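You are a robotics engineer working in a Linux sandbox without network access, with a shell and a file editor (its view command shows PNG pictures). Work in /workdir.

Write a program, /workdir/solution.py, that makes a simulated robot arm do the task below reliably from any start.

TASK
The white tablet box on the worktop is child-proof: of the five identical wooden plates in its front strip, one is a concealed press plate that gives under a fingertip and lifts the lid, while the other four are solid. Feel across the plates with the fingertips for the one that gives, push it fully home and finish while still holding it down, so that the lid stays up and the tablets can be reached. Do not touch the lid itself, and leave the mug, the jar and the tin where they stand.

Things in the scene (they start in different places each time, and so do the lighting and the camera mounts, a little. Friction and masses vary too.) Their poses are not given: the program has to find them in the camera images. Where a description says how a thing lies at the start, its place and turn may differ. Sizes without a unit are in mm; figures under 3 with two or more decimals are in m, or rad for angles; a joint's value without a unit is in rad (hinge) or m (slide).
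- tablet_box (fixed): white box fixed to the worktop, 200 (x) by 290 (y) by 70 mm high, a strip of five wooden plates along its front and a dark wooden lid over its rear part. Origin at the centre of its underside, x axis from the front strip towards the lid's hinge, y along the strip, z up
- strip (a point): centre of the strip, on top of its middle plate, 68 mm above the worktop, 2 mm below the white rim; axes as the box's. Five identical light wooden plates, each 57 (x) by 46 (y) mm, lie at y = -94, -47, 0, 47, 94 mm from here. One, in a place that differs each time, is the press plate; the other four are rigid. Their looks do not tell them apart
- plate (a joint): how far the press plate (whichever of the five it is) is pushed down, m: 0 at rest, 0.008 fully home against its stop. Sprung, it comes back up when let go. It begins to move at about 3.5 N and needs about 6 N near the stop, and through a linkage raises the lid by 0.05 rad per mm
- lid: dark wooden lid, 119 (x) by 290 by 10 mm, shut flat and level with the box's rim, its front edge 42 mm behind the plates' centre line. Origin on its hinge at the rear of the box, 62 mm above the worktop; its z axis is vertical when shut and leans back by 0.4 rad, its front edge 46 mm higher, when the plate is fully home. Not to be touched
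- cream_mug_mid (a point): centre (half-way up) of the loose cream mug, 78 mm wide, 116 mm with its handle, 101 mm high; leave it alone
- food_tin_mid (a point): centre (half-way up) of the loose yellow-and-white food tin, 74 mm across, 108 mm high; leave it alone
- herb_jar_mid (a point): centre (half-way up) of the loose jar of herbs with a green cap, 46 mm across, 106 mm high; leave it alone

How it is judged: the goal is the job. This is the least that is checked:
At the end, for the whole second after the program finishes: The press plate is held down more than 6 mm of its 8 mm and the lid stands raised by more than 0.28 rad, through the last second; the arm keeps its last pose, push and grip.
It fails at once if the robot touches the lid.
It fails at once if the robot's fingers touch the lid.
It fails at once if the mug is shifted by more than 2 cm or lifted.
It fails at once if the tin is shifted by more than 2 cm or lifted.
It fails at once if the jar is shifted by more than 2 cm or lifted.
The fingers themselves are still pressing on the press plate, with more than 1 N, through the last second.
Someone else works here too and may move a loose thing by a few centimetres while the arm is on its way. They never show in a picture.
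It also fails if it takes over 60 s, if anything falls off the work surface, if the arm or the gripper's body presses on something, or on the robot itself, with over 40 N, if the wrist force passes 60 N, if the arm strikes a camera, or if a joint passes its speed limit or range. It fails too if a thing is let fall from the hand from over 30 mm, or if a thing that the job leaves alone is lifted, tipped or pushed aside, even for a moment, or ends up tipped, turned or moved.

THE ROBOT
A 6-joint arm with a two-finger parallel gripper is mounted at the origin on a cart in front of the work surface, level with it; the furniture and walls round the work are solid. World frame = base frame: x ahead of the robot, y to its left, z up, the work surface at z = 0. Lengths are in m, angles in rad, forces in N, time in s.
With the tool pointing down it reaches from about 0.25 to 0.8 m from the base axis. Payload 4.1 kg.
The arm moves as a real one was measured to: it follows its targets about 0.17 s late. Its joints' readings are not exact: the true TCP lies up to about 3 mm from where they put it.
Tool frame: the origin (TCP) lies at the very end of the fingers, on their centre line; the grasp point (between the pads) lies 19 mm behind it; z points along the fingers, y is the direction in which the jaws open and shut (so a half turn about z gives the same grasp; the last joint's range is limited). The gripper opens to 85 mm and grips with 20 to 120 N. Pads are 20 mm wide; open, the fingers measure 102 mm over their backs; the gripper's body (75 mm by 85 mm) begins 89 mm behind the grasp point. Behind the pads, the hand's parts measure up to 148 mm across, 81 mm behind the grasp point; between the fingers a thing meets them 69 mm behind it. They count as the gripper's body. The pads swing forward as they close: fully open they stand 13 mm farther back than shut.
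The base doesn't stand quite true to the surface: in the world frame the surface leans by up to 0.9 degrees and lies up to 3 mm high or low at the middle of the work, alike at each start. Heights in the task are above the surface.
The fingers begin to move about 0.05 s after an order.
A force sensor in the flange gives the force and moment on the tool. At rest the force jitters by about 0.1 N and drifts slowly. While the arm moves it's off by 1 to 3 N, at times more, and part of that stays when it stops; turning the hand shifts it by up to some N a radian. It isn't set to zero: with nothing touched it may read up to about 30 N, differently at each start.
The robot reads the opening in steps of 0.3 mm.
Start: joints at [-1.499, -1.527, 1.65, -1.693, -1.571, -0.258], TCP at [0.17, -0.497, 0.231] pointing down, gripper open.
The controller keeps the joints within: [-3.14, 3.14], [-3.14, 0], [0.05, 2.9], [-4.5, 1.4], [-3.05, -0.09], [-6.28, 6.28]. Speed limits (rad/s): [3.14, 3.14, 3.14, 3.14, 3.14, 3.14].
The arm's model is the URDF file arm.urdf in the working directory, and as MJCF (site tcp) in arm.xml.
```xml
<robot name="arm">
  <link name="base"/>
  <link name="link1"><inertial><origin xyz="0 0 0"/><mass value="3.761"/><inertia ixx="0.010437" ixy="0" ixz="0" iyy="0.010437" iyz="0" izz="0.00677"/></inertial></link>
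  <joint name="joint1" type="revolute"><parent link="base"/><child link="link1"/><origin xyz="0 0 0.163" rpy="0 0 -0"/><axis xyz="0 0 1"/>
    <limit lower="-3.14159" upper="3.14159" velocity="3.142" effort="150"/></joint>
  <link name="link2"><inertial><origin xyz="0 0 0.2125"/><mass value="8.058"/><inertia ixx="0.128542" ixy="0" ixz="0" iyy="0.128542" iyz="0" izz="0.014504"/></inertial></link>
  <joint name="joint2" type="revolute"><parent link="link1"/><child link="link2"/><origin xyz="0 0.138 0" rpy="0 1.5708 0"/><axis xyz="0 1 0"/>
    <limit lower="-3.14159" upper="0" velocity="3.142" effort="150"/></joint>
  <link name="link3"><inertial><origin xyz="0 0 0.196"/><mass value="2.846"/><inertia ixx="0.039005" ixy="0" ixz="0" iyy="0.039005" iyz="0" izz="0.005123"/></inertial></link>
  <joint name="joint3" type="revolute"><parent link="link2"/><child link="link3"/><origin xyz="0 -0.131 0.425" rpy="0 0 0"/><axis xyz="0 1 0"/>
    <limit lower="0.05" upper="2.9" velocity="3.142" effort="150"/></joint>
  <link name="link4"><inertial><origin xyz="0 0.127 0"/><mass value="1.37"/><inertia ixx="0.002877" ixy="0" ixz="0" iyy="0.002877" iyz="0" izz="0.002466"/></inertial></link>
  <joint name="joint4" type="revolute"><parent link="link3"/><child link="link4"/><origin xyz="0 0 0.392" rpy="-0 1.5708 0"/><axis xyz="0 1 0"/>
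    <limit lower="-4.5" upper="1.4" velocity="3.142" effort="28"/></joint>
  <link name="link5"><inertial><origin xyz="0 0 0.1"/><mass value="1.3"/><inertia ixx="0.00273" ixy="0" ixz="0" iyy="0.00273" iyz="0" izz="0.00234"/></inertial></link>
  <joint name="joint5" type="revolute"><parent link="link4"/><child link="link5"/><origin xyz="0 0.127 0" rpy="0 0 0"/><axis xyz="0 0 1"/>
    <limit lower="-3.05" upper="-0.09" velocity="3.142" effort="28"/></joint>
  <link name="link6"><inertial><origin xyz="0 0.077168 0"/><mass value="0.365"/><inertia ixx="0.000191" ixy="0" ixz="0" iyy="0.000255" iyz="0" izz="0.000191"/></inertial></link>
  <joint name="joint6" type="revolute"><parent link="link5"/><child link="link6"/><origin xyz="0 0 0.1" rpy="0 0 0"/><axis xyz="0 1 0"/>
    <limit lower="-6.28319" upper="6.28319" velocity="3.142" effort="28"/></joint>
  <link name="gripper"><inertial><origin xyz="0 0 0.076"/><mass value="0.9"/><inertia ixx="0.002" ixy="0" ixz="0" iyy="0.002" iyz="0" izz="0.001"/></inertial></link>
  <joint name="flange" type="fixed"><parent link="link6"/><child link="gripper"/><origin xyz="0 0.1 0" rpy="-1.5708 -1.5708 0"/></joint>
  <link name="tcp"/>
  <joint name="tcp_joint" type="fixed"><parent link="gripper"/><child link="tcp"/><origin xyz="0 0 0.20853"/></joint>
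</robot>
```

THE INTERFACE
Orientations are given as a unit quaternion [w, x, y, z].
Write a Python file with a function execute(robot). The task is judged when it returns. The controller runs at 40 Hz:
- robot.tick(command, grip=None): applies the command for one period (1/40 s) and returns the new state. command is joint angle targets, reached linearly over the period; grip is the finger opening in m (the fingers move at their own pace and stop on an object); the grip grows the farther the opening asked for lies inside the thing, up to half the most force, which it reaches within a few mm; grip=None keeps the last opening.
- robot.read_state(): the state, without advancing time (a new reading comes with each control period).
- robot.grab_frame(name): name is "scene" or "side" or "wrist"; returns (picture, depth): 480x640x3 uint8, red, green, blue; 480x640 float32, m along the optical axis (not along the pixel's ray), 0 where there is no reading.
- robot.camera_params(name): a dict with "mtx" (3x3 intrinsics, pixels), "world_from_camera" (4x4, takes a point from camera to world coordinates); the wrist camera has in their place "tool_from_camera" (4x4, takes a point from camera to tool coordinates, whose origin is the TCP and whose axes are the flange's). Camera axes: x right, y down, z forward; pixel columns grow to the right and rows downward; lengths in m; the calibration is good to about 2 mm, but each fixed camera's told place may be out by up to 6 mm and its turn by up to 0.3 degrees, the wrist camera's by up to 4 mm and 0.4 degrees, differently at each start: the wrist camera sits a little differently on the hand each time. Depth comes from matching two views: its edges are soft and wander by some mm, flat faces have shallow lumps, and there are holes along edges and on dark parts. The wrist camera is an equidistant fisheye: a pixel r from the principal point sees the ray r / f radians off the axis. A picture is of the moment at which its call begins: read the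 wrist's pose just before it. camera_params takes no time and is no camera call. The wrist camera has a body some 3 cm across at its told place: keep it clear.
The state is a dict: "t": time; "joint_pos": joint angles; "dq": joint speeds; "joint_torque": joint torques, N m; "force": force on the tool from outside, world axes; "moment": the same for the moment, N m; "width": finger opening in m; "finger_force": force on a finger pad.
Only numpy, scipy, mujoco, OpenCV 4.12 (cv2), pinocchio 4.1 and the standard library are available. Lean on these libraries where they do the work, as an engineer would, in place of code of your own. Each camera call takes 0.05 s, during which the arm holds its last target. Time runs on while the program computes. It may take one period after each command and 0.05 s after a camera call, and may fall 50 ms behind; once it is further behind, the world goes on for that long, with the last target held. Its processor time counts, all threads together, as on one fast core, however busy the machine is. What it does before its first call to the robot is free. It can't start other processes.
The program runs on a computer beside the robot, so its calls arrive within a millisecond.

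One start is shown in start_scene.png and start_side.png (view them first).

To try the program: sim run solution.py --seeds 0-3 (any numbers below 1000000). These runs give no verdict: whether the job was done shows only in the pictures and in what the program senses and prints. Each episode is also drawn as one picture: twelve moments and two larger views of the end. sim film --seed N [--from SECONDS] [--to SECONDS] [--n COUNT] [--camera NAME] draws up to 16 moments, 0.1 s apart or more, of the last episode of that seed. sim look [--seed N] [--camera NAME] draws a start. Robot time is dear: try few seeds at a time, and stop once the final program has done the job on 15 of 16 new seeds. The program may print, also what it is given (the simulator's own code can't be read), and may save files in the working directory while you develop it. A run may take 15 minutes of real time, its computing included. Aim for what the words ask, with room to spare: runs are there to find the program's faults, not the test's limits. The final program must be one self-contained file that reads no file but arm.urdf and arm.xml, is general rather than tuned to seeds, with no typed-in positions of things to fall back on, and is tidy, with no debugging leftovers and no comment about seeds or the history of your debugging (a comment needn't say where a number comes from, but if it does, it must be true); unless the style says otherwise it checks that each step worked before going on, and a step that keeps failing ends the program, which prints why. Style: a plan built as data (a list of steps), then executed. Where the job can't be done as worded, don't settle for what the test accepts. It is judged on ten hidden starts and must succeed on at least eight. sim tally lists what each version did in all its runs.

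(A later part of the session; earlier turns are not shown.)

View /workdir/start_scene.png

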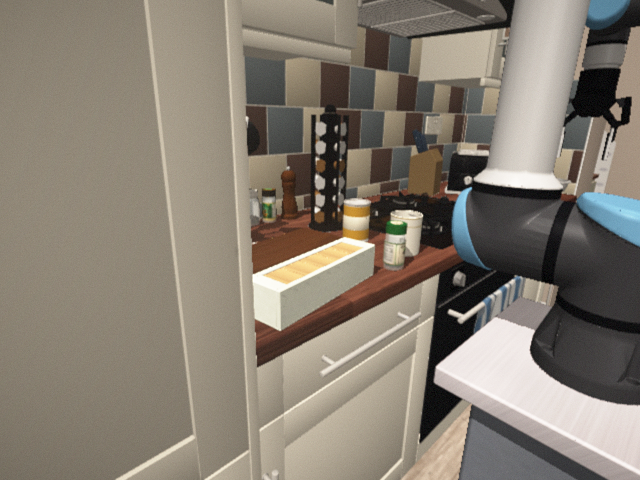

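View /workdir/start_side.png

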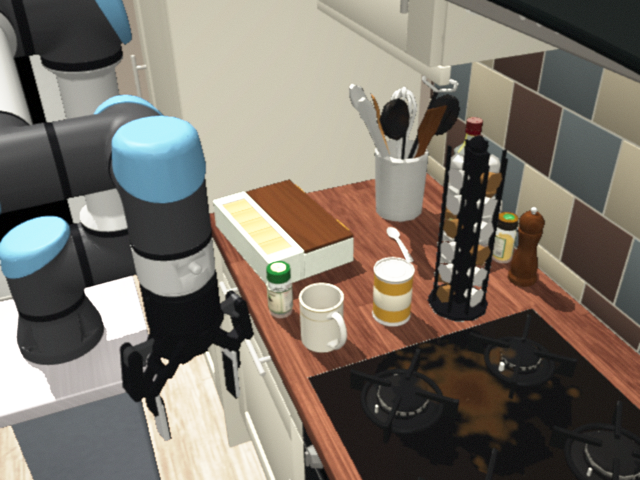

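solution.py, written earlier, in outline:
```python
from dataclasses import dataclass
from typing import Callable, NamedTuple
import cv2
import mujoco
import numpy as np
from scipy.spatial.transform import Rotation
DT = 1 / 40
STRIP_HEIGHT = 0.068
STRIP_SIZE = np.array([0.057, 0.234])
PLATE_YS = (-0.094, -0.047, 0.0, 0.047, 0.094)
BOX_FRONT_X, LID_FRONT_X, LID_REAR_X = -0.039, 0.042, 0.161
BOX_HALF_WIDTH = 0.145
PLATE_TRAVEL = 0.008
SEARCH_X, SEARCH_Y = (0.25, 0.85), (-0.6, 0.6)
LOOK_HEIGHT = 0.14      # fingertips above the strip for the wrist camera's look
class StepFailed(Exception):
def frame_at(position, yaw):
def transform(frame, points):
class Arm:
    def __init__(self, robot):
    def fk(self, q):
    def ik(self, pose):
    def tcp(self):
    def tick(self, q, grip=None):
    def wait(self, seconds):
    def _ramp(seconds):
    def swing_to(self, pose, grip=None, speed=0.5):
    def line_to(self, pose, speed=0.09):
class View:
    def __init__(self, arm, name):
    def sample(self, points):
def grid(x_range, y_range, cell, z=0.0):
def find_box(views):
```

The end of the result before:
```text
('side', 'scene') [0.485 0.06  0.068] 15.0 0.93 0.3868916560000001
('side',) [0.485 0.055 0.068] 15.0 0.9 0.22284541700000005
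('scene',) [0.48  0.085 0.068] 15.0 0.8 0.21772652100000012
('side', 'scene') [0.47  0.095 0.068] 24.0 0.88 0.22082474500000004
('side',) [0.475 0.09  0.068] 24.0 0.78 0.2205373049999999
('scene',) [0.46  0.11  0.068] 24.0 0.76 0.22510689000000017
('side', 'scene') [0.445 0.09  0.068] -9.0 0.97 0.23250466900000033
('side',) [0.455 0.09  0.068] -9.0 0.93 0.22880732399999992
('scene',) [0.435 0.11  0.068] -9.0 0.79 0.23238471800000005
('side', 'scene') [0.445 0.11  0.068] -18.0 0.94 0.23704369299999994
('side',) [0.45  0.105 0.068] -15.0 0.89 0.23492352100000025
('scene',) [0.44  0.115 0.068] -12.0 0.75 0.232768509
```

```bash
cd /workdir; (cat solution.py; cat <<'E'

import pickle,time
def execute(robot):
    arm=Arm(robot)
    strip,s=find_box([View(arm,n) for n in('side','scene')])
    arm.swing_to(hand_pose(strip,-0.06,0,LOOK_HEIGHT),grip=0.0)
    arm.wait(0.5)
    D={'strip':strip,'look':vars(View(arm,'wrist')),'probe':[],'after':[]}
    print(arm.state['t'],arm.target,arm.state['width'])
    for y in PLATE_YS[1:4]:
        arm.line_to(hand_pose(strip,0,y,0.02))
        arm.line_to(hand_pose(strip,0,y,0.010))
        arm.wait(0.4); f0=arm.wait(0.2)
        z=0.010; log=[]
        def rec(): log.append([arm.state['t'],z+STRIP_HEIGHT,arm.tcp()[2,3],*(arm.state['force']-f0),arm.state['finger_force'],arm.state['width']])
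        while z>-0.016 and (arm.state['force']-f0)[2]<9:
            z-=0.004*DT; arm.tick(arm.ik(hand_pose(strip,0,y,z))); rec()
        for _ in range(30): arm.tick(arm.target); rec()
        D['probe'].append(np.array(log)); D['after'].append(vars(View(arm,'wrist')))
        arm.line_to(hand_pose(strip,0,y,0.02))
    pickle.dump(D,open(f"/workdir/dev/p_{time.time():.3f}.pkl","wb"))
E
) > dev/exp.py; sim run dev/exp.py --seeds 1-2; ls pics; python3 -c "import matplotlib"
```

```text
seed 1: ran (25.46 s, 0.23 s of it while the program computed)
  peaks (forces smoothed over 0.04 s; joint_speed as a share of its limit): {'wrist_N': 21.71, 'joint_speed': 0.29}
  printed:
    3.5083 [-0.16775954 -1.78090733  1.94005276 -1.72994707 -1.57079327 -0.58663489] 0.0
seed 2: ran (25.49 s, 0.24 s of it while the program computed)
  peaks (forces smoothed over 0.04 s; joint_speed as a share of its limit): {'wrist_N': 24.02, 'joint_speed': 0.3}
  printed:
    3.6917 [-0.07766668 -1.8360522   1.98095891 -1.71571067 -1.57079267  0.07941663] 0.0
seed 1 drawn, picture: /workdir/pics/film_6_1.png
seed 2 drawn, picture: /workdir/pics/film_6_2.png
2 run
film_6_1.png
film_6_2.png
Traceback (most recent call last):
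  File "<string>", line 1, in <module>
    import matplotlib
ModuleNotFoundError: No module named 'matplotlib'
```

```bash
cd /workdir; cat > dev/pl.py <<'E'
import sys,glob,pickle,time; sys.path.insert(0,'/workdir')
from solution import *
np.set_printoptions(precision=2,suppress=True,linewidth=150)
rows=[]
for f in sorted(glob.glob('dev/p_*.pkl')):
    D=pickle.load(open(f,'rb'))
    rows.append(np.hstack([D['look']['picture']]+[a['picture'] for a in D['after']]))
    for L in D['probe']:
        print(f); L=L.copy(); L[:,1:3]*=1000
        n=len(L)-30
        for i in list(range(0,n-10,12))+list(range(n-10,n+14,2))+[len(L)-1]: print(L[i,:7])
cv2.imwrite('dev/w.png',np.vstack(rows)[:,:,::-1])
E
python3 dev/pl.py
```

View /workdir/dev/w.png

View /workdir/pics/film_6_1.png

```text
dev/p_1799221064.234.pkl
[ 6.37 77.9  78.    0.12 -0.   -0.    0.  ]
[ 6.67 76.7  77.31 -0.36 -0.2  -0.31  0.  ]
[ 6.97 75.5  76.13  0.26 -0.11 -0.24  0.  ]
[ 7.27 74.3  74.93 -0.6  -0.09  0.17  0.  ]
[ 7.57 73.1  73.73 -0.67  0.04 -0.16  0.  ]
[ 7.87 71.9  72.53 -0.36 -0.14 -0.62  0.  ]
[ 8.17 70.7  71.34  0.09 -0.53 -0.22  0.  ]
[ 8.47 69.5  70.13  0.72 -0.46 -0.42  0.  ]
[ 8.77 68.3  68.94  0.08 -0.88 -0.91  0.  ]
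[ 9.07 67.1  67.73  0.46 -0.6  -0.57  0.  ]
[ 9.29 66.2  66.83  0.37 -0.89 -0.76  0.  ]
[ 9.34 66.   66.64  0.35 -0.56 -0.45  0.  ]
[ 9.39 65.8  66.44  0.27 -0.63 -0.4   0.  ]
[ 9.44 65.6  66.23  0.16 -0.75 -0.02  0.18]
[ 9.49 65.4  66.11 -2.79 -0.34  6.31  3.29]
[ 9.54 65.3  66.06 -5.38 -0.24 11.12  5.73]
[ 9.59 65.3  66.02 -7.59  0.18 15.51  7.81]
[ 9.64 65.3  66.   -8.55  0.35 18.06  8.92]
[ 9.69 65.3  65.99 -9.34  0.49 18.96  9.49]
[ 9.74 65.3  65.98 -9.56  0.44 19.57  9.79]
[ 9.79 65.3  65.98 -9.86  0.53 20.12  9.95]
[  9.84  65.3   65.97 -10.04   0.35  20.17  10.04]
[ 10.27  65.3   65.97 -10.07   0.45  20.14  10.14]
dev/p_1799221064.234.pkl
[12.27 77.9  78.    0.11 -0.08  0.13  0.  ]
[12.57 76.7  77.31 -0.05 -0.23 -0.43  0.  ]
[12.87 75.5  76.14 -0.98 -0.06  0.21  0.  ]
[13.17 74.3  74.93 -0.81 -0.28  0.01  0.  ]
[13.47 73.1  73.73 -1.22 -0.25 -0.32  0.  ]
[13.77 71.9  72.54 -0.27  0.22 -1.06  0.  ]
[14.07 70.7  71.33 -0.29  0.15 -0.96  0.  ]
[14.37 69.5  70.13 -0.25  0.38 -0.79  0.  ]
[14.67 68.3  68.94  0.05  0.85 -0.25  0.  ]
[14.97 67.1  67.73 -0.56  0.49 -0.52  0.  ]
[15.09 66.6  67.23 -1.37  0.93 -0.49  0.  ]
[15.14 66.4  67.04 -0.93  0.66 -0.32  0.  ]
[15.19 66.2  66.84 -1.31  0.55 -0.47  0.  ]
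[15.24 66.   66.65 -2.13  0.66  2.99  1.7 ]
[15.29 65.8  66.58 -4.85  0.62  8.27  4.31]
[15.34 65.7  66.53 -6.97  0.87 12.77  6.58]
[15.39 65.7  66.5  -8.98  0.89 16.87  8.54]
[15.44 65.7  66.47 -9.92  0.98 19.04  9.58]
[ 15.49  65.7   66.47 -10.7    0.92  20.33  10.11]
[ 15.54  65.7   66.46 -11.16   0.94  20.64  10.4 ]
[ 15.59  65.7   66.46 -11.31   0.96  21.09  10.55]
[ 15.64  65.7   66.46 -11.45   0.94  21.33  10.63]
[ 16.07  65.7   66.46 -11.58   1.01  21.49  10.72]
dev/p_1799221064.234.pkl
[18.07 77.9  78.    0.02 -0.06  0.04  0.  ]
[18.37 76.7  77.31 -0.04  0.56  0.64  0.  ]
[18.67 75.5  76.13  0.17  0.3   0.14  0.  ]
[18.97 74.3  74.93 -0.06  1.11  0.04  0.  ]
[19.27 73.1  73.73 -0.2   0.63  0.11  0.  ]
[19.57 71.9  72.54 -0.25  0.72 -0.35  0.  ]
[19.87 70.7  71.33 -0.3   0.48 -0.25  0.  ]
[20.17 69.5  70.13 -0.45  0.04 -0.5   0.  ]
[20.47 68.3  68.93 -0.08  0.24 -0.51  0.  ]
[20.77 67.1  67.73  0.11  0.17 -0.28  0.  ]
[21.07 65.9  66.67 -1.65  0.9   3.22  1.72]
[21.37 64.7  65.47 -1.9   0.58  3.33  1.86]
[21.67 63.5  64.28 -2.11  0.41  4.55  2.  ]
[21.97 62.3  63.09 -2.12 -0.41  4.5   2.14]
[22.27 61.1  61.89 -2.04  0.45  4.84  2.27]
[22.57 59.9  60.7  -2.57 -0.36  4.56  2.4 ]
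[22.77 59.1  59.9  -3.   -0.34  5.23  2.49]
[22.82 58.9  59.71 -2.74  0.21  5.51  2.51]
[22.87 58.7  59.5  -2.66  0.24  5.24  2.53]
[22.92 58.5  59.31 -2.8   0.45  5.56  2.55]
[22.97 58.3  59.11 -3.46  0.49  7.02  3.47]
[23.02 58.2  59.   -5.47  0.64 11.71  5.54]
[23.07 58.2  58.93 -7.17  0.49 14.69  7.08]
[23.12 58.2  58.89 -8.2   0.2  16.56  7.96]
[23.17 58.2  58.87 -8.58  0.05 17.46  8.42]
[23.22 58.2  58.87 -8.88  0.34 18.01  8.66]
[23.27 58.2  58.86 -9.02  0.2  18.22  8.78]
[23.32 58.2  58.86 -9.13  0.2  18.52  8.85]
[23.74 58.2  58.85 -9.41  0.29 18.66  8.93]
dev/p_1799221064.770.pkl
[ 6.18 77.9  78.   -0.   -0.04  0.04  0.  ]
[ 6.48 76.7  77.31  0.28  0.14 -0.35  0.  ]
[ 6.78 75.5  76.13  0.52  0.32 -0.07  0.  ]
[ 7.08 74.3  74.93  1.04  0.1   0.06  0.  ]
[ 7.38 73.1  73.73  0.37 -0.21  0.17  0.  ]
[ 7.68 71.9  72.54  0.58 -0.19  0.12  0.  ]
[ 7.98 70.7  71.33  1.01 -0.4   0.43  0.  ]
[ 8.28 69.5  70.14  0.47  0.19  0.34  0.  ]
[ 8.58 68.3  68.94  0.31  0.17  0.02  0.  ]
[ 8.88 67.1  67.73  0.09  0.22  0.31  0.  ]
[ 9.18 65.9  66.53  0.7  -0.15  0.11  0.  ]
[ 9.21 65.8  66.43  0.4  -0.09  0.35  0.  ]
[ 9.26 65.6  66.23  0.45  0.23  0.2   0.  ]
[ 9.31 65.4  66.03  0.39  0.57 -0.11  0.  ]
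[ 9.36 65.2  65.86 -1.04  0.39  3.82  1.91]
[ 9.41 65.   65.8  -3.32  0.79  8.3   4.1 ]
[ 9.46 64.9  65.76 -5.27  0.67 11.94  6.1 ]
[ 9.51 64.9  65.73 -7.11  0.74 15.65  7.8 ]
[ 9.56 64.9  65.71 -7.92  0.87 17.61  8.69]
[ 9.61 64.9  65.71 -8.65  1.   18.5   9.15]
[ 9.66 64.9  65.7  -9.15  0.85 19.11  9.39]
[ 9.71 64.9  65.7  -9.03  1.02 19.19  9.52]
[ 9.76 64.9  65.7  -9.25  0.94 19.42  9.59]
[10.18 64.9  65.7  -9.29  1.07 19.6   9.67]
dev/p_1799221064.770.pkl
[12.18 77.9  78.   -0.02 -0.01 -0.08  0.  ]
[12.48 76.7  77.31 -0.33  0.23  0.8   0.  ]
[12.78 75.5  76.13 -0.76  0.82  0.99  0.  ]
[13.08 74.3  74.93 -0.07  0.72  0.81  0.  ]
[13.38 73.1  73.73  0.13  0.77  0.92  0.  ]
[13.68 71.9  72.54  0.38  0.8   0.6   0.  ]
[13.98 70.7  71.33  0.09  1.19  0.32  0.  ]
[14.28 69.5  70.13 -0.09  1.14  0.5   0.  ]
[14.58 68.3  68.93 -0.29  1.14  0.12  0.  ]
[14.88 67.1  67.73  0.06  1.21  0.38  0.  ]
[15.18 65.9  66.53 -0.25  0.33  0.63  0.1 ]
[15.48 64.7  65.48 -1.58  0.28  4.04  1.77]
[15.78 63.5  64.28 -2.43  0.74  3.63  1.92]
[16.08 62.3  63.09 -2.81  0.31  4.55  2.06]
[16.38 61.1  61.9  -2.67  0.45  4.9   2.19]
[16.68 59.9  60.7  -3.02  0.91  5.66  2.33]
[16.98 58.7  59.5  -3.33  0.7   5.79  2.46]
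[17.06 58.4  59.21 -3.15  0.73  5.92  2.49]
[17.11 58.2  59.01 -3.14  0.97  5.84  2.51]
[17.16 58.   58.81 -3.1   1.3   6.1   2.53]
[17.21 57.8  58.61 -3.3   1.76  5.85  2.55]
[17.26 57.6  58.41 -3.91  1.29  7.91  3.67]
[17.31 57.5  58.32 -5.88  1.37 12.19  5.77]
[17.36 57.5  58.26 -7.23  1.22 15.38  7.34]
[17.41 57.5  58.23 -8.47  1.25 16.9   8.22]
[17.46 57.5  58.21 -8.77  1.19 18.18  8.67]
[17.51 57.5  58.2  -9.1   1.22 18.27  8.91]
[17.56 57.5  58.2  -9.41  1.14 18.74  9.03]
[17.61 57.5  58.2  -9.51  1.28 18.93  9.1 ]
[18.03 57.5  58.19 -9.47  1.14 19.17  9.18]
dev/p_1799221064.770.pkl
[20.03 77.9  78.01 -0.04 -0.07  0.1   0.  ]
[20.33 76.7  77.31  0.06  0.19 -0.51  0.  ]
[20.63 75.5  76.13  0.59 -0.44  0.18  0.  ]
[20.93 74.3  74.93  0.31 -0.28  0.15  0.  ]
[21.23 73.1  73.74  0.7  -0.04 -0.01  0.  ]
[21.53 71.9  72.54  0.38  0.46  0.58  0.  ]
[21.83 70.7  71.33  0.69  0.72  0.78  0.  ]
[22.13 69.5  70.13  0.42  0.53 -0.09  0.  ]
[22.43 68.3  68.93  0.31  0.38  0.33  0.  ]
[22.73 67.1  67.74  0.38  0.51  0.28  0.  ]
[22.78 66.9  67.53  0.6   0.63  0.68  0.  ]
[22.83 66.7  67.34  0.7   0.55  0.51  0.  ]
[22.88 66.5  67.14  0.72  1.    0.76  0.05]
[22.93 66.3  67.01 -1.7   0.83  6.73  3.05]
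[22.98 66.2  66.96 -4.24  0.46 11.24  5.25]
[23.03 66.2  66.92 -6.34  0.41 14.87  7.11]
[23.08 66.2  66.91 -7.32  0.55 16.96  8.09]
[23.13 66.2  66.9  -8.02  0.24 18.08  8.59]
[23.18 66.2  66.89 -8.46  0.17 18.52  8.86]
[23.23 66.2  66.89 -8.38  0.18 18.93  8.99]
[23.28 66.2  66.9  -8.74  0.39 19.04  9.07]
[23.71 66.2  66.89 -8.51  0.17 19.14  9.16]
```

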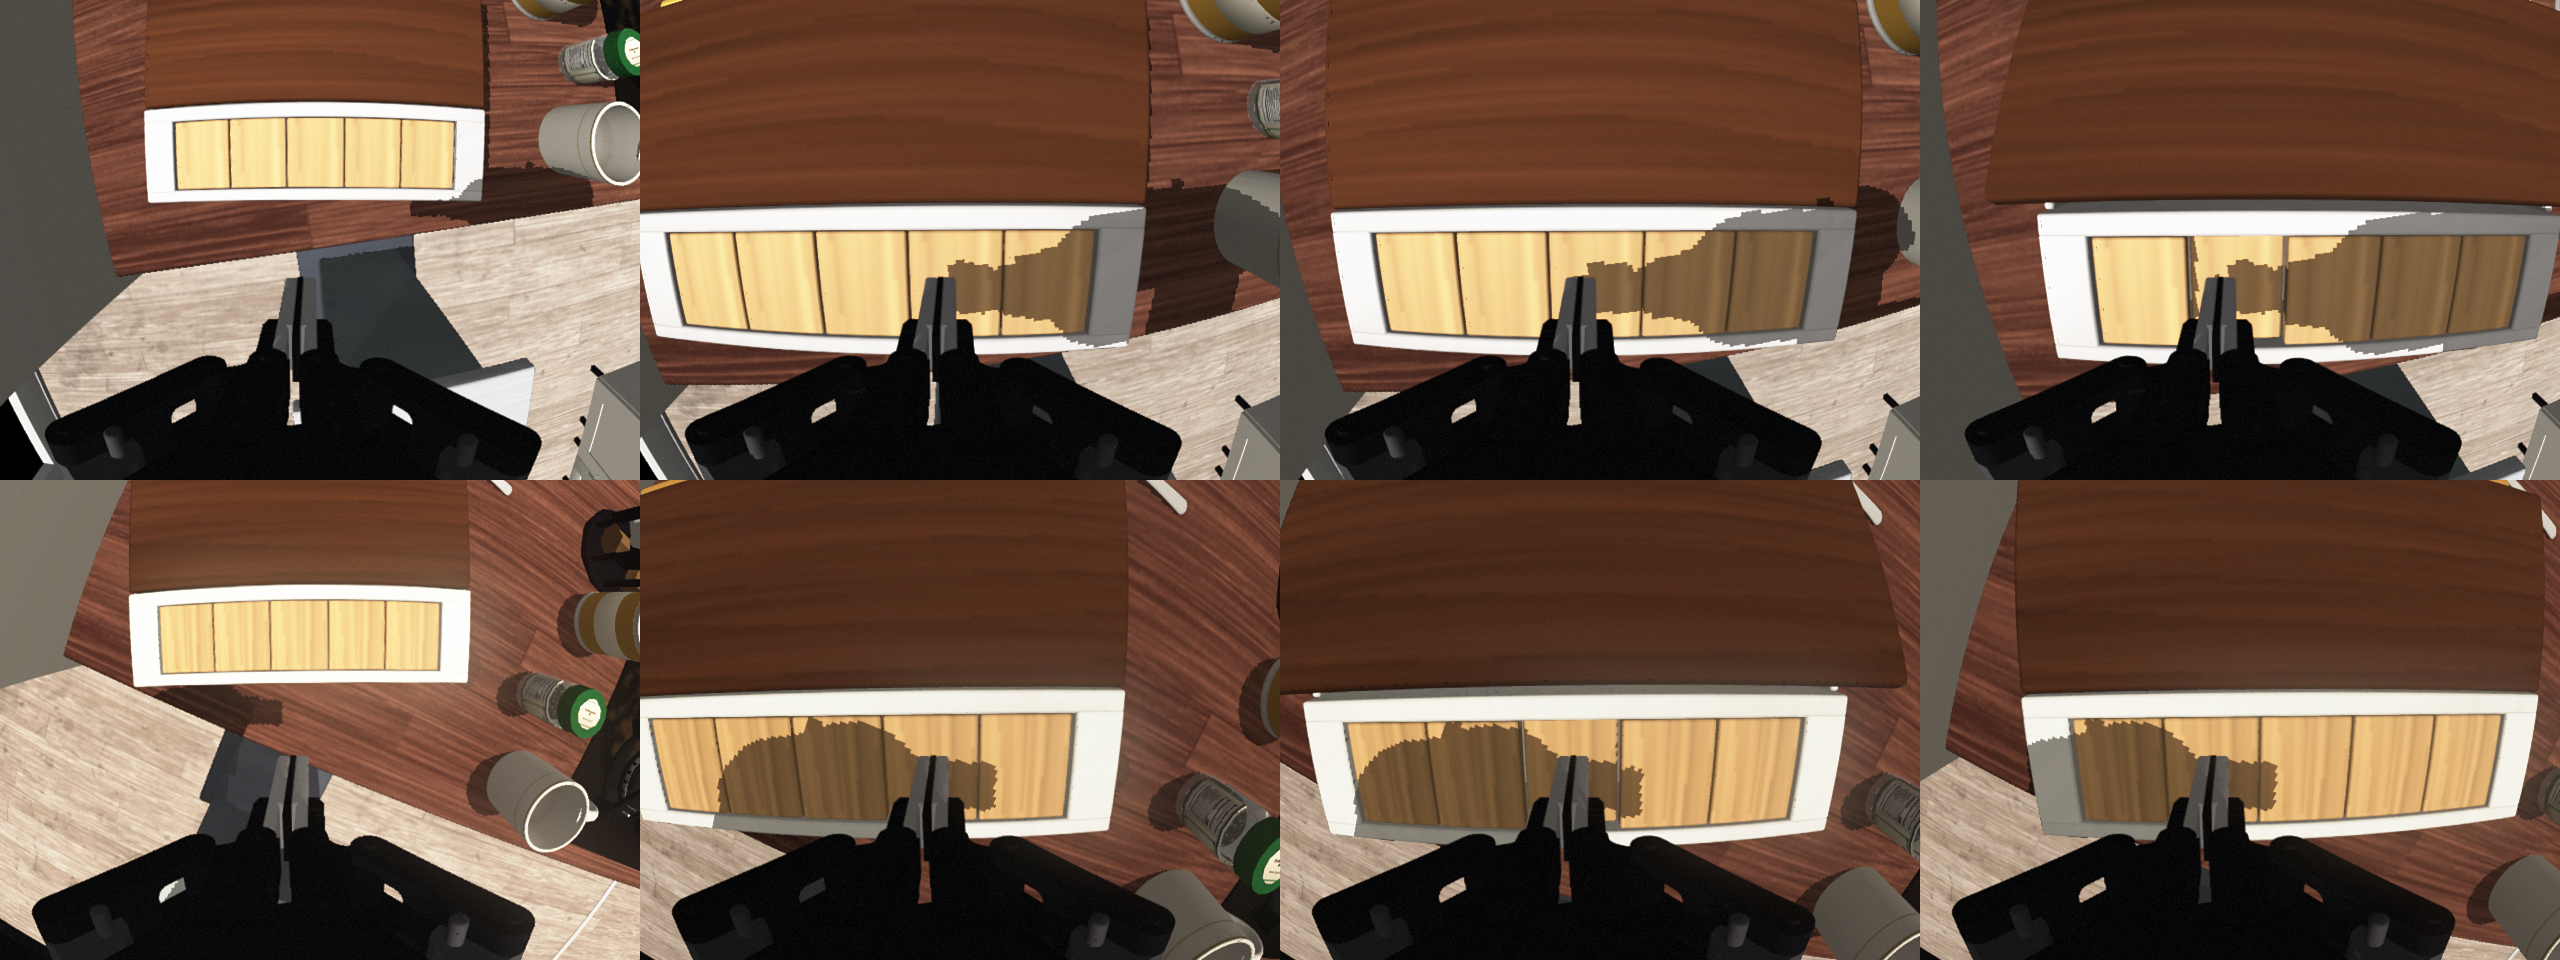

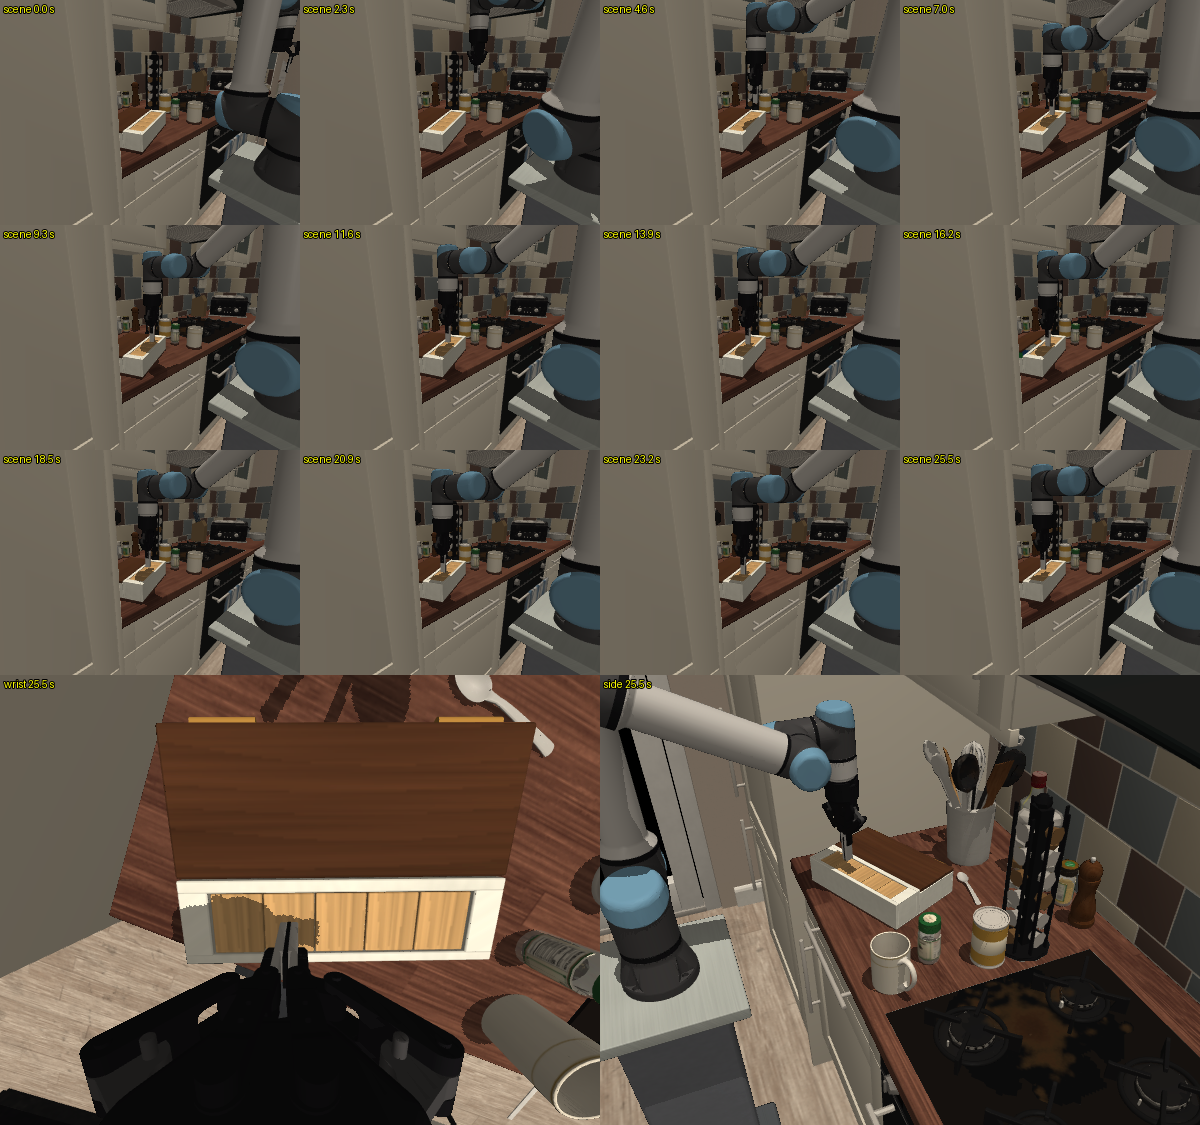

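```bash
cd /workdir; cat > solution.py <<'E'
"""Open the child-proof tablet box: feel for the plate that gives, push it home and hold it.

The fixed cameras find the box and the wrist camera then locates its strip closely. The shut
fingertips try the plates one after another; the one that sinks is pushed to its stop, and the
wrist camera confirms that the lid is up. PLAN, at the end of the file, lists the steps.
"""
from typing import Callable, NamedTuple

import cv2
import mujoco
import numpy as np
from scipy.spatial.transform import Rotation

DT = 1 / 40

# The box, in the strip's frame: origin on top of the middle plate, x towards the hinge (m).
STRIP_HEIGHT = 0.068
STRIP_HALF_X, STRIP_HALF_Y = 0.0285, 0.117
PLATE_YS = (-0.094, -0.047, 0.0, 0.047, 0.094)
BOX_FRONT_X, LID_FRONT_X, LID_REAR_X = -0.039, 0.042, 0.161
BOX_HALF_Y = 0.145

# Where the box is searched for: the arm's reach over the worktop (world frame, m).
SEARCH_X, SEARCH_Y = (0.25, 0.85), (-0.6, 0.6)

# Fingertip places, in the strip's frame (m).
LOOK_POINT = (-0.06, 0.0, 0.14)  # puts the wrist camera about above the strip
HOVER_SEEN = 0.011               # clearance while the strip's height is only seen
HOVER_FELT = 0.006               # clearance once it has been felt
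TOUCH_DEPTH = 0.010              # a plate must be met before this depth

# Feeling and pushing.
FEEL_SPEED = 0.003               # m/s; slow, since the arm lags and solid plates are stiff
TOUCH_FORCE = 0.7                # N on a pad
SOLID_FORCE = 9.0                # N; well over what starts the press plate moving
STOP_FORCE = 11.0                # N; well over what it needs near its stop
HOLD_FORCE, HOLD_BAND = 15.0, 3.0  # N
BUMP_FORCE = 15.0                # N; on a move that should touch nothing
STIFFNESS = 25e3                 # N/m, roughly, of the arm against a solid plate
GIVE_TRAVEL = 0.0025             # m; a plate that sinks this far is the press plate
HOME_TRAVEL = (0.007, 0.0095)    # m; accepted fingertip travel to the stop
LID_UP = 0.34                    # rad


class StepFailed(Exception):
    """A step's own check did not pass."""


class Bumped(StepFailed):
    """The hand met something unexpected, so the step must not be tried again."""


def frame_at(position, yaw):
    """Upright 4x4 frame at a position, turned about the vertical."""
    frame = np.eye(4)
    frame[:3, :3] = Rotation.from_euler("z", yaw).as_matrix()
    frame[:3, 3] = position
    return frame


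def transform(frame, points):
    return np.asarray(points) @ frame[:3, :3].T + frame[:3, 3]


# ---------------------------------------------------------------------------------- arm

class Arm:
    """Kinematics and smooth motion."""

    def __init__(self, robot):
        self.model = mujoco.MjModel.from_xml_path("arm.xml")
        self.data = mujoco.MjData(self.model)
        self.site = self.model.site("tcp").id
        self.robot = robot
        self.state = robot.read_state()
        self.target = np.array(self.state["joint_pos"])

    def fk(self, q):
        self.data.qpos[:] = q
        mujoco.mj_kinematics(self.model, self.data)
        pose = np.eye(4)
        pose[:3, :3] = self.data.site_xmat[self.site].reshape(3, 3)
        pose[:3, 3] = self.data.site_xpos[self.site]
        return pose

    def ik(self, pose):
        """Joint angles for a TCP pose, on the branch of the present target."""
        q = self.target.copy()
        low, high = self.model.jnt_range.T
        jacobian = np.zeros((6, 6))
        for _ in range(100):
            now = self.fk(q)
            turn = Rotation.from_matrix(pose[:3, :3] @ now[:3, :3].T).as_rotvec()
            error = np.r_[pose[:3, 3] - now[:3, 3], turn]
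            if np.linalg.norm(error) < 1e-6 and np.all((q > low + 0.05) & (q < high - 0.05)):
                return q
            mujoco.mj_comPos(self.model, self.data)
            mujoco.mj_jacSite(self.model, self.data, jacobian[:3], jacobian[3:], self.site)
            step = np.linalg.solve(jacobian.T @ jacobian + 1e-6 * np.eye(6), jacobian.T @ error)
            q += step * 0.2 / max(0.2, np.abs(step).max())
        raise StepFailed(f"{pose[:3, 3].round(3)} is out of reach")

    def tcp(self):
        """The TCP's position according to the joints' readings."""
        return self.fk(self.state["joint_pos"])[:3, 3]

    def tick(self, q, grip=None):
        self.target = q
        self.state = self.robot.tick(q, grip)

    def wait(self, seconds, grip=None):
        """Hold still; returns the mean force on the tool meanwhile."""
        forces = []
        for _ in range(round(seconds / DT)):
            self.tick(self.target, grip)
            forces.append(self.state["force"])
        return np.mean(forces, axis=0)

    def lower(self, distance):
        """Move the target straight down within one period."""
        pose = self.fk(self.target)
        pose[2, 3] -= distance
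        self.tick(self.ik(pose))

    def swing_to(self, pose, speed=0.5):
        """Move in joint space at a mean joint speed (rad/s)."""
        start, goal = self.target, self.ik(pose)
        seconds = np.abs(goal - start).max() / speed
        self._follow(lambda s: start + s * (goal - start), seconds, guarded=True)

    def line_to(self, pose, speed=0.08, guarded=True):
        """Move the TCP in a straight line at a mean speed (m/s)."""
        start = self.fk(self.target)
        shift = pose[:3, 3] - start[:3, 3]
        turn = Rotation.from_matrix(pose[:3, :3] @ start[:3, :3].T).as_rotvec()

        def path(s):
            between = np.eye(4)
            between[:3, :3] = Rotation.from_rotvec(s * turn).as_matrix() @ start[:3, :3]
            between[:3, 3] = start[:3, 3] + s * shift
            return self.ik(between)

        self._follow(path, max(np.linalg.norm(shift) / speed, np.linalg.norm(turn) / 0.5), guarded)

    def _follow(self, path, seconds, guarded):
        """Run along path(0..1) with minimum jerk; a guarded move stops at a bump."""
        count = int(np.ceil(max(seconds, 0.3) / DT))
        force_before = np.array(self.state["force"])
        for s in np.arange(1, count + 1) / count:
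            self.tick(path(s ** 3 * (10 - 15 * s + 6 * s ** 2)))
            if guarded and np.linalg.norm(self.state["force"] - force_before) > BUMP_FORCE:
                self.tick(np.array(self.state["joint_pos"]))
                raise Bumped(f"the hand met something at {self.tcp().round(3)}")


# ------------------------------------------------------------------------------- vision

class View:
    """One camera's picture and depth, with the pose they were taken from."""

    def __init__(self, arm, name):
        params = arm.robot.camera_params(name)
        self.fisheye = name == "wrist"
        if self.fisheye:
            self.pose = arm.fk(arm.robot.read_state()["joint_pos"]) @ params["tool_from_camera"]
        else:
            self.pose = np.array(params["world_from_camera"])
        self.mtx = np.array(params["mtx"])
        self.picture, self.depth = arm.robot.grab_frame(name)

    def sample(self, frame, points):
        """Look along the rays through a grid of points given in a frame.

        Returns the colours seen and, in the same frame, the points met (NaN without depth).
        """
        frame_from_camera = np.linalg.inv(frame) @ self.pose
        local = transform(np.linalg.inv(frame_from_camera), points)
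        z = np.maximum(local[..., 2], 1e-6)
        xy = local[..., :2] / z[..., None]
        if self.fisheye:
            radius = np.maximum(np.linalg.norm(xy, axis=-1, keepdims=True), 1e-9)
            xy = xy * np.arctan(radius) / radius
        pixels = np.clip(xy * np.diag(self.mtx)[:2] + self.mtx[:2, 2], -10, 1e4).astype(np.float32)
        colour = cv2.remap(self.picture, pixels, None, cv2.INTER_LINEAR).astype(np.float32)
        depth = cv2.remap(self.depth, pixels, None, cv2.INTER_NEAREST)
        scale = np.where(depth > 0, depth / z, np.nan)
        return colour, transform(frame_from_camera, local * scale[..., None])


def grid(x_range, y_range, cell, z=0.0):
    """Level grid of points, ends included; columns follow x and rows follow y."""
    x, y = np.meshgrid(*(np.arange(low, high + cell / 2, cell) for low, high in (x_range, y_range)))
    return np.dstack([x, y, np.full_like(x, z)])


def on_strip(x, y):
    return (np.abs(x) < STRIP_HALF_X) & (np.abs(y) < STRIP_HALF_Y)


def on_front(x, y):
    """The part of the box's top before the lid: the strip and its rim."""
    return (x > BOX_FRONT_X) & (x < LID_FRONT_X) & (np.abs(y) < BOX_HALF_Y)


def on_rim(x, y):
    return on_front(x, y) & ~on_strip(x, y)


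def on_lid(x, y):
    return (x >= LID_FRONT_X) & (x < LID_REAR_X) & (np.abs(y) < BOX_HALF_Y)


def match_shapes(points, layers, yaws, reach):
    """Place shapes on a grid so that each covers its own mask best.

    layers pairs each mask with a shape that lies within reach of the strip's centre.
    Returns the strip's frame and the mean share of the shapes covered.
    """
    cell = points[0, 1, 0] - points[0, 0, 0]
    span = np.ceil(reach / cell) * cell * np.array([-1, 1])
    offsets = grid(span, span, cell)
    best, best_score = None, -np.inf
    for yaw in yaws:
        x, y, _ = np.moveaxis(transform(frame_at((0, 0, 0), -yaw), offsets), -1, 0)
        score = 0
        for mask, shape in layers:
            kernel = shape(x, y).astype(np.float32)
            score += cv2.filter2D(mask.astype(np.float32), -1, kernel / kernel.sum(),
                                  borderType=cv2.BORDER_CONSTANT) / len(layers)
        _, top, _, (column, row) = cv2.minMaxLoc(score)
        if top > best_score:
            best, best_score = frame_at(points[row, column], yaw), top
    return best, best_score


def rough_strip(views):
    """The strip's frame from the box's top: a light front and a dark lid at the known height."""
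    points = grid(SEARCH_X, SEARCH_Y, 0.005, STRIP_HEIGHT)
    light = np.zeros(points.shape[:2], bool)
    dark = np.zeros_like(light)
    for view in views:
        colour, met = view.sample(np.eye(4), points)
        level = np.abs(met[..., 2] - STRIP_HEIGHT) < 0.012
        if level.any():
            green = colour[..., 1]
            split = np.mean(np.percentile(green[level], [10, 90]))
            light |= level & (green > split)
            dark |= level & (green <= split)
    strip, score = match_shapes(points, [(light, on_front), (dark, on_lid)],
                                np.radians(np.arange(-90, 91, 3)), reach=0.22)
    if score < 0.6:
        raise StepFailed(f"nothing looks like the box (best match {score:.2f})")
    return strip, score


def fine_strip(view, rough):
    """The strip's frame from a close view: wood inside a white rim, told apart by colour."""
    points = grid((-0.09, 0.09), (-0.195, 0.195), 0.0015)
    x, y = points[..., 0], points[..., 1]
    heights = view.sample(rough, points)[1][on_strip(x, y), 2]
    heights = heights[np.abs(heights) < 0.02]
    if len(heights) < 0.3 * on_strip(x, y).sum():
        raise StepFailed("the wrist camera sees no surface at the strip's height")
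    points[..., 2] = np.median(heights)

    colour = view.sample(rough, points)[0]
    warmth = (colour[..., 0] - colour[..., 2]) / (colour[..., 0] + 1)  # alike in light and shadow
    wood = warmth > np.mean(np.percentile(warmth[on_front(x, y)], [15, 65]))
    correction, score = match_shapes(points, [(wood, on_strip), (~wood, on_rim)],
                                     np.radians(np.arange(-10, 10.1, 0.5)), reach=0.155)
    if score < 0.85:
        raise StepFailed(f"the wrist camera cannot make out the strip (best match {score:.2f})")
    return rough @ correction, score


def lid_angle(view, strip, near_y):
    """How far the lid is raised (rad), from a plane fitted to its depth."""
    middle = np.clip(near_y, -0.05, 0.05)
    met = view.sample(strip, grid((0.065, 0.115), (middle - 0.04, middle + 0.04), 0.002))[1]
    met = met[np.isfinite(met[..., 2])]
    if len(met) < 100:
        raise StepFailed("the wrist camera has no depth on the lid")
    terms = np.c_[met[:, :2], np.ones(len(met))]
    kept = np.ones(len(met), bool)
    for _ in range(3):
        plane = np.linalg.lstsq(terms[kept], met[kept, 2], rcond=None)[0]
        misfit = np.abs(terms @ plane - met[:, 2])
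        kept = misfit <= np.percentile(misfit, 80)
    return float(np.arctan(-plane[0]))


# -------------------------------------------------------------------------------- steps

class Job:
    """The steps and what they have found so far. Each returns a note or raises StepFailed."""

    def __init__(self, robot):
        self.arm = Arm(robot)
        self.strip = None         # the strip's frame in the world
        self.hover = HOVER_SEEN   # clearance kept between plates
        self.press_y = None       # the press plate's place along the strip
        self.force_zero = None    # vertical force read just before the last touch

    def hand_pose(self, x, y, z):
        """TCP pose at a point of the strip's frame: fingers down, jaws along the strip."""
        local = np.diag([1.0, -1.0, -1.0, 1.0])
        local[:3, 3] = x, y, z
        return self.strip @ local

    def push_force(self):
        return self.arm.state["force"][2] - self.force_zero

    def depth(self):
        """How far the fingertips are below the strip's top."""
        return self.strip[2, 3] - self.arm.tcp()[2]

    def sink_until(self, reached, max_depth):
        """Lower the fingertips slowly until reached(); False if max_depth comes first."""
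        while not reached():
            if self.strip[2, 3] - self.arm.fk(self.arm.target)[2, 3] > max_depth:
                return False
            self.arm.lower(FEEL_SPEED * DT)
        return True

    def lift_off(self, y):
        self.arm.line_to(self.hand_pose(0, y, self.hover), speed=0.03, guarded=False)
        self.arm.wait(0.15)

    def find_box(self):
        self.strip, score = rough_strip([View(self.arm, name) for name in ("side", "scene")])
        return f"strip near {self.strip[:2, 3].round(3)}, match {score:.2f}"

    def shut_fingers(self):
        for _ in range(20):
            self.arm.wait(0.1, grip=0.0)
            if self.arm.state["width"] < 0.002:
                return "shut"
        raise StepFailed(f"the fingers stay {1e3 * self.arm.state['width']:.0f} mm open")

    def move_over_strip(self):
        pose = self.hand_pose(*LOOK_POINT)
        self.arm.swing_to(pose)
        self.arm.wait(0.5)
        if np.linalg.norm(self.arm.tcp() - pose[:3, 3]) > 0.003:
            raise StepFailed("the arm did not arrive")
        return "arrived"

    def locate_strip(self):
        self.strip, score = fine_strip(View(self.arm, "wrist"), self.strip)
        yaw = np.degrees(np.arctan2(self.strip[1, 0], self.strip[0, 0]))
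        return f"at {self.strip[:3, 3].round(4)}, turned {yaw:.1f} deg, match {score:.2f}"

    def feel_plate(self, y):
        """Try one plate. Stays on it if it gives, and lifts off again if it is solid."""
        arm = self.arm
        arm.line_to(self.hand_pose(0, y, self.hover))
        arm.wait(0.35)
        self.force_zero = arm.wait(0.15)[2]
        pad_zero = arm.state["finger_force"]

        def solid():
            return self.push_force() > SOLID_FORCE

        if not self.sink_until(lambda: arm.state["finger_force"] - pad_zero > TOUCH_FORCE or solid(),
                               TOUCH_DEPTH):
            self.lift_off(y)
            raise StepFailed("the fingertips met no plate")
        self.strip[2, 3] = arm.tcp()[2]
        self.hover = HOVER_FELT

        self.sink_until(lambda: solid() or self.depth() > GIVE_TRAVEL, 2 * GIVE_TRAVEL)
        note = f"top at z = {self.strip[2, 3]:.4f}, {1e3 * self.depth():.1f} mm at {self.push_force():.1f} N"
        if self.depth() > GIVE_TRAVEL:
            self.press_y = y
            return f"gives ({note})"
        self.lift_off(y)
        return f"solid ({note})"

    def push_home(self):
        """Push the press plate to its stop and settle at the holding force."""
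        if self.press_y is None:
            raise StepFailed("none of the plates gave")
        for _ in range(8):
            if not self.sink_until(lambda: self.push_force() > STOP_FORCE, HOME_TRAVEL[1] + 0.002):
                raise StepFailed("the plate's stop was not met")
            self.arm.wait(0.35)
            force = self.arm.wait(0.15)[2] - self.force_zero
            if abs(force - HOLD_FORCE) < HOLD_BAND:
                break
            self.arm.lower((HOLD_FORCE - force) / STIFFNESS)
            self.arm.wait(0.3)
        else:
            raise StepFailed(f"the push does not settle ({force:.1f} N)")
        if not HOME_TRAVEL[0] < self.depth() < HOME_TRAVEL[1]:
            raise StepFailed(f"the plate stopped after {1e3 * self.depth():.1f} mm")
        return f"{1e3 * self.depth():.1f} mm down at {force:.1f} N"

    def confirm_open(self):
        """Check, with the arm still, that the push lasts and the lid is up."""
        force = self.arm.wait(1.0)[2] - self.force_zero
        pad = self.arm.state["finger_force"]
        if force < SOLID_FORCE or pad < TOUCH_FORCE:
            raise StepFailed(f"the push has faded to {force:.1f} N")
        angle = lid_angle(View(self.arm, "wrist"), self.strip, self.press_y)
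        if angle < LID_UP:
            raise StepFailed(f"the lid is raised by only {angle:.2f} rad")
        return f"lid raised {angle:.2f} rad, plate held {1e3 * self.depth():.1f} mm down at {force:.1f} N"


# --------------------------------------------------------------------------------- plan

class Step(NamedTuple):
    name: str
    action: Callable
    args: tuple = ()
    needed: Callable = lambda job: True
    tries: int = 2


PLAN = [
    Step("find the box", Job.find_box, tries=3),
    Step("shut the fingers", Job.shut_fingers),
    Step("move over the strip", Job.move_over_strip),
    Step("locate the strip", Job.locate_strip, tries=3),
    *[Step(f"feel plate {number}", Job.feel_plate, (y,), needed=lambda job: job.press_y is None)
      for number, y in enumerate(PLATE_YS, 1)],
    Step("push the plate home", Job.push_home),
    Step("confirm the box is open", Job.confirm_open, tries=3),
]


def run_step(job, step):
    """Try a step until its checks pass; False if it keeps failing."""
    for _ in range(step.tries):
        try:
            print(f"{step.name}: {step.action(job, *step.args)}")
            return True
        except StepFailed as reason:
            print(f"{step.name} failed: {reason}")
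            if isinstance(reason, Bumped):
                break
    return False


def execute(robot):
    job = Job(robot)
    for step in PLAN:
        if step.needed(job) and not run_step(job, step):
            print(f"Stopped: could not {step.name}.")
            return
    print("Done: the plate is held home and the lid is up.")
E
cat > dev/off2.py <<'E'
import sys,glob,pickle,time; sys.path.insert(0,'/workdir')
from solution import *
def mk(d):
    v=View.__new__(View); v.__dict__.update(d); return v
for f in sorted(glob.glob('dev/p_*.pkl')):
    D=pickle.load(open(f,'rb'))
    for off,yaw in(((0,0,0),0),((.015,.02,0),.1),((-.015,-.025,0),-.1)):
        t=time.process_time()
        b,s=fine_strip(mk(D['look']),D['strip']@frame_at(off,yaw)); print(b[:3,3].round(4),np.degrees(np.arctan2(b[1,0],b[0,0])).round(1),round(s,3),time.process_time()-t)
    print(D['strip'][:3,3],[round(lid_angle(mk(a),b,y),3) for a,y in zip(D['after'],PLATE_YS[1:4])])
E
python3 dev/off2.py
```

```text
[0.4438 0.0876 0.0663] -8.5 0.98 0.4223764900000001
[0.4434 0.0865 0.0667] -8.8 0.973 0.3146854830000001
[0.4439 0.0866 0.0666] -8.7 0.984 0.30842850499999996
[0.445 0.095 0.068] [0.013, 0.013, 0.42]
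[0.4662 0.0949 0.0651] 24.5 0.97 0.31499448299999977
[0.4659 0.095  0.0657] 24.2 0.975 0.31980955899999985
[0.4647 0.0952 0.0653] 24.8 0.971 0.3091618359999999
[0.47  0.09  0.068] [0.005, 0.413, 0.007]
```

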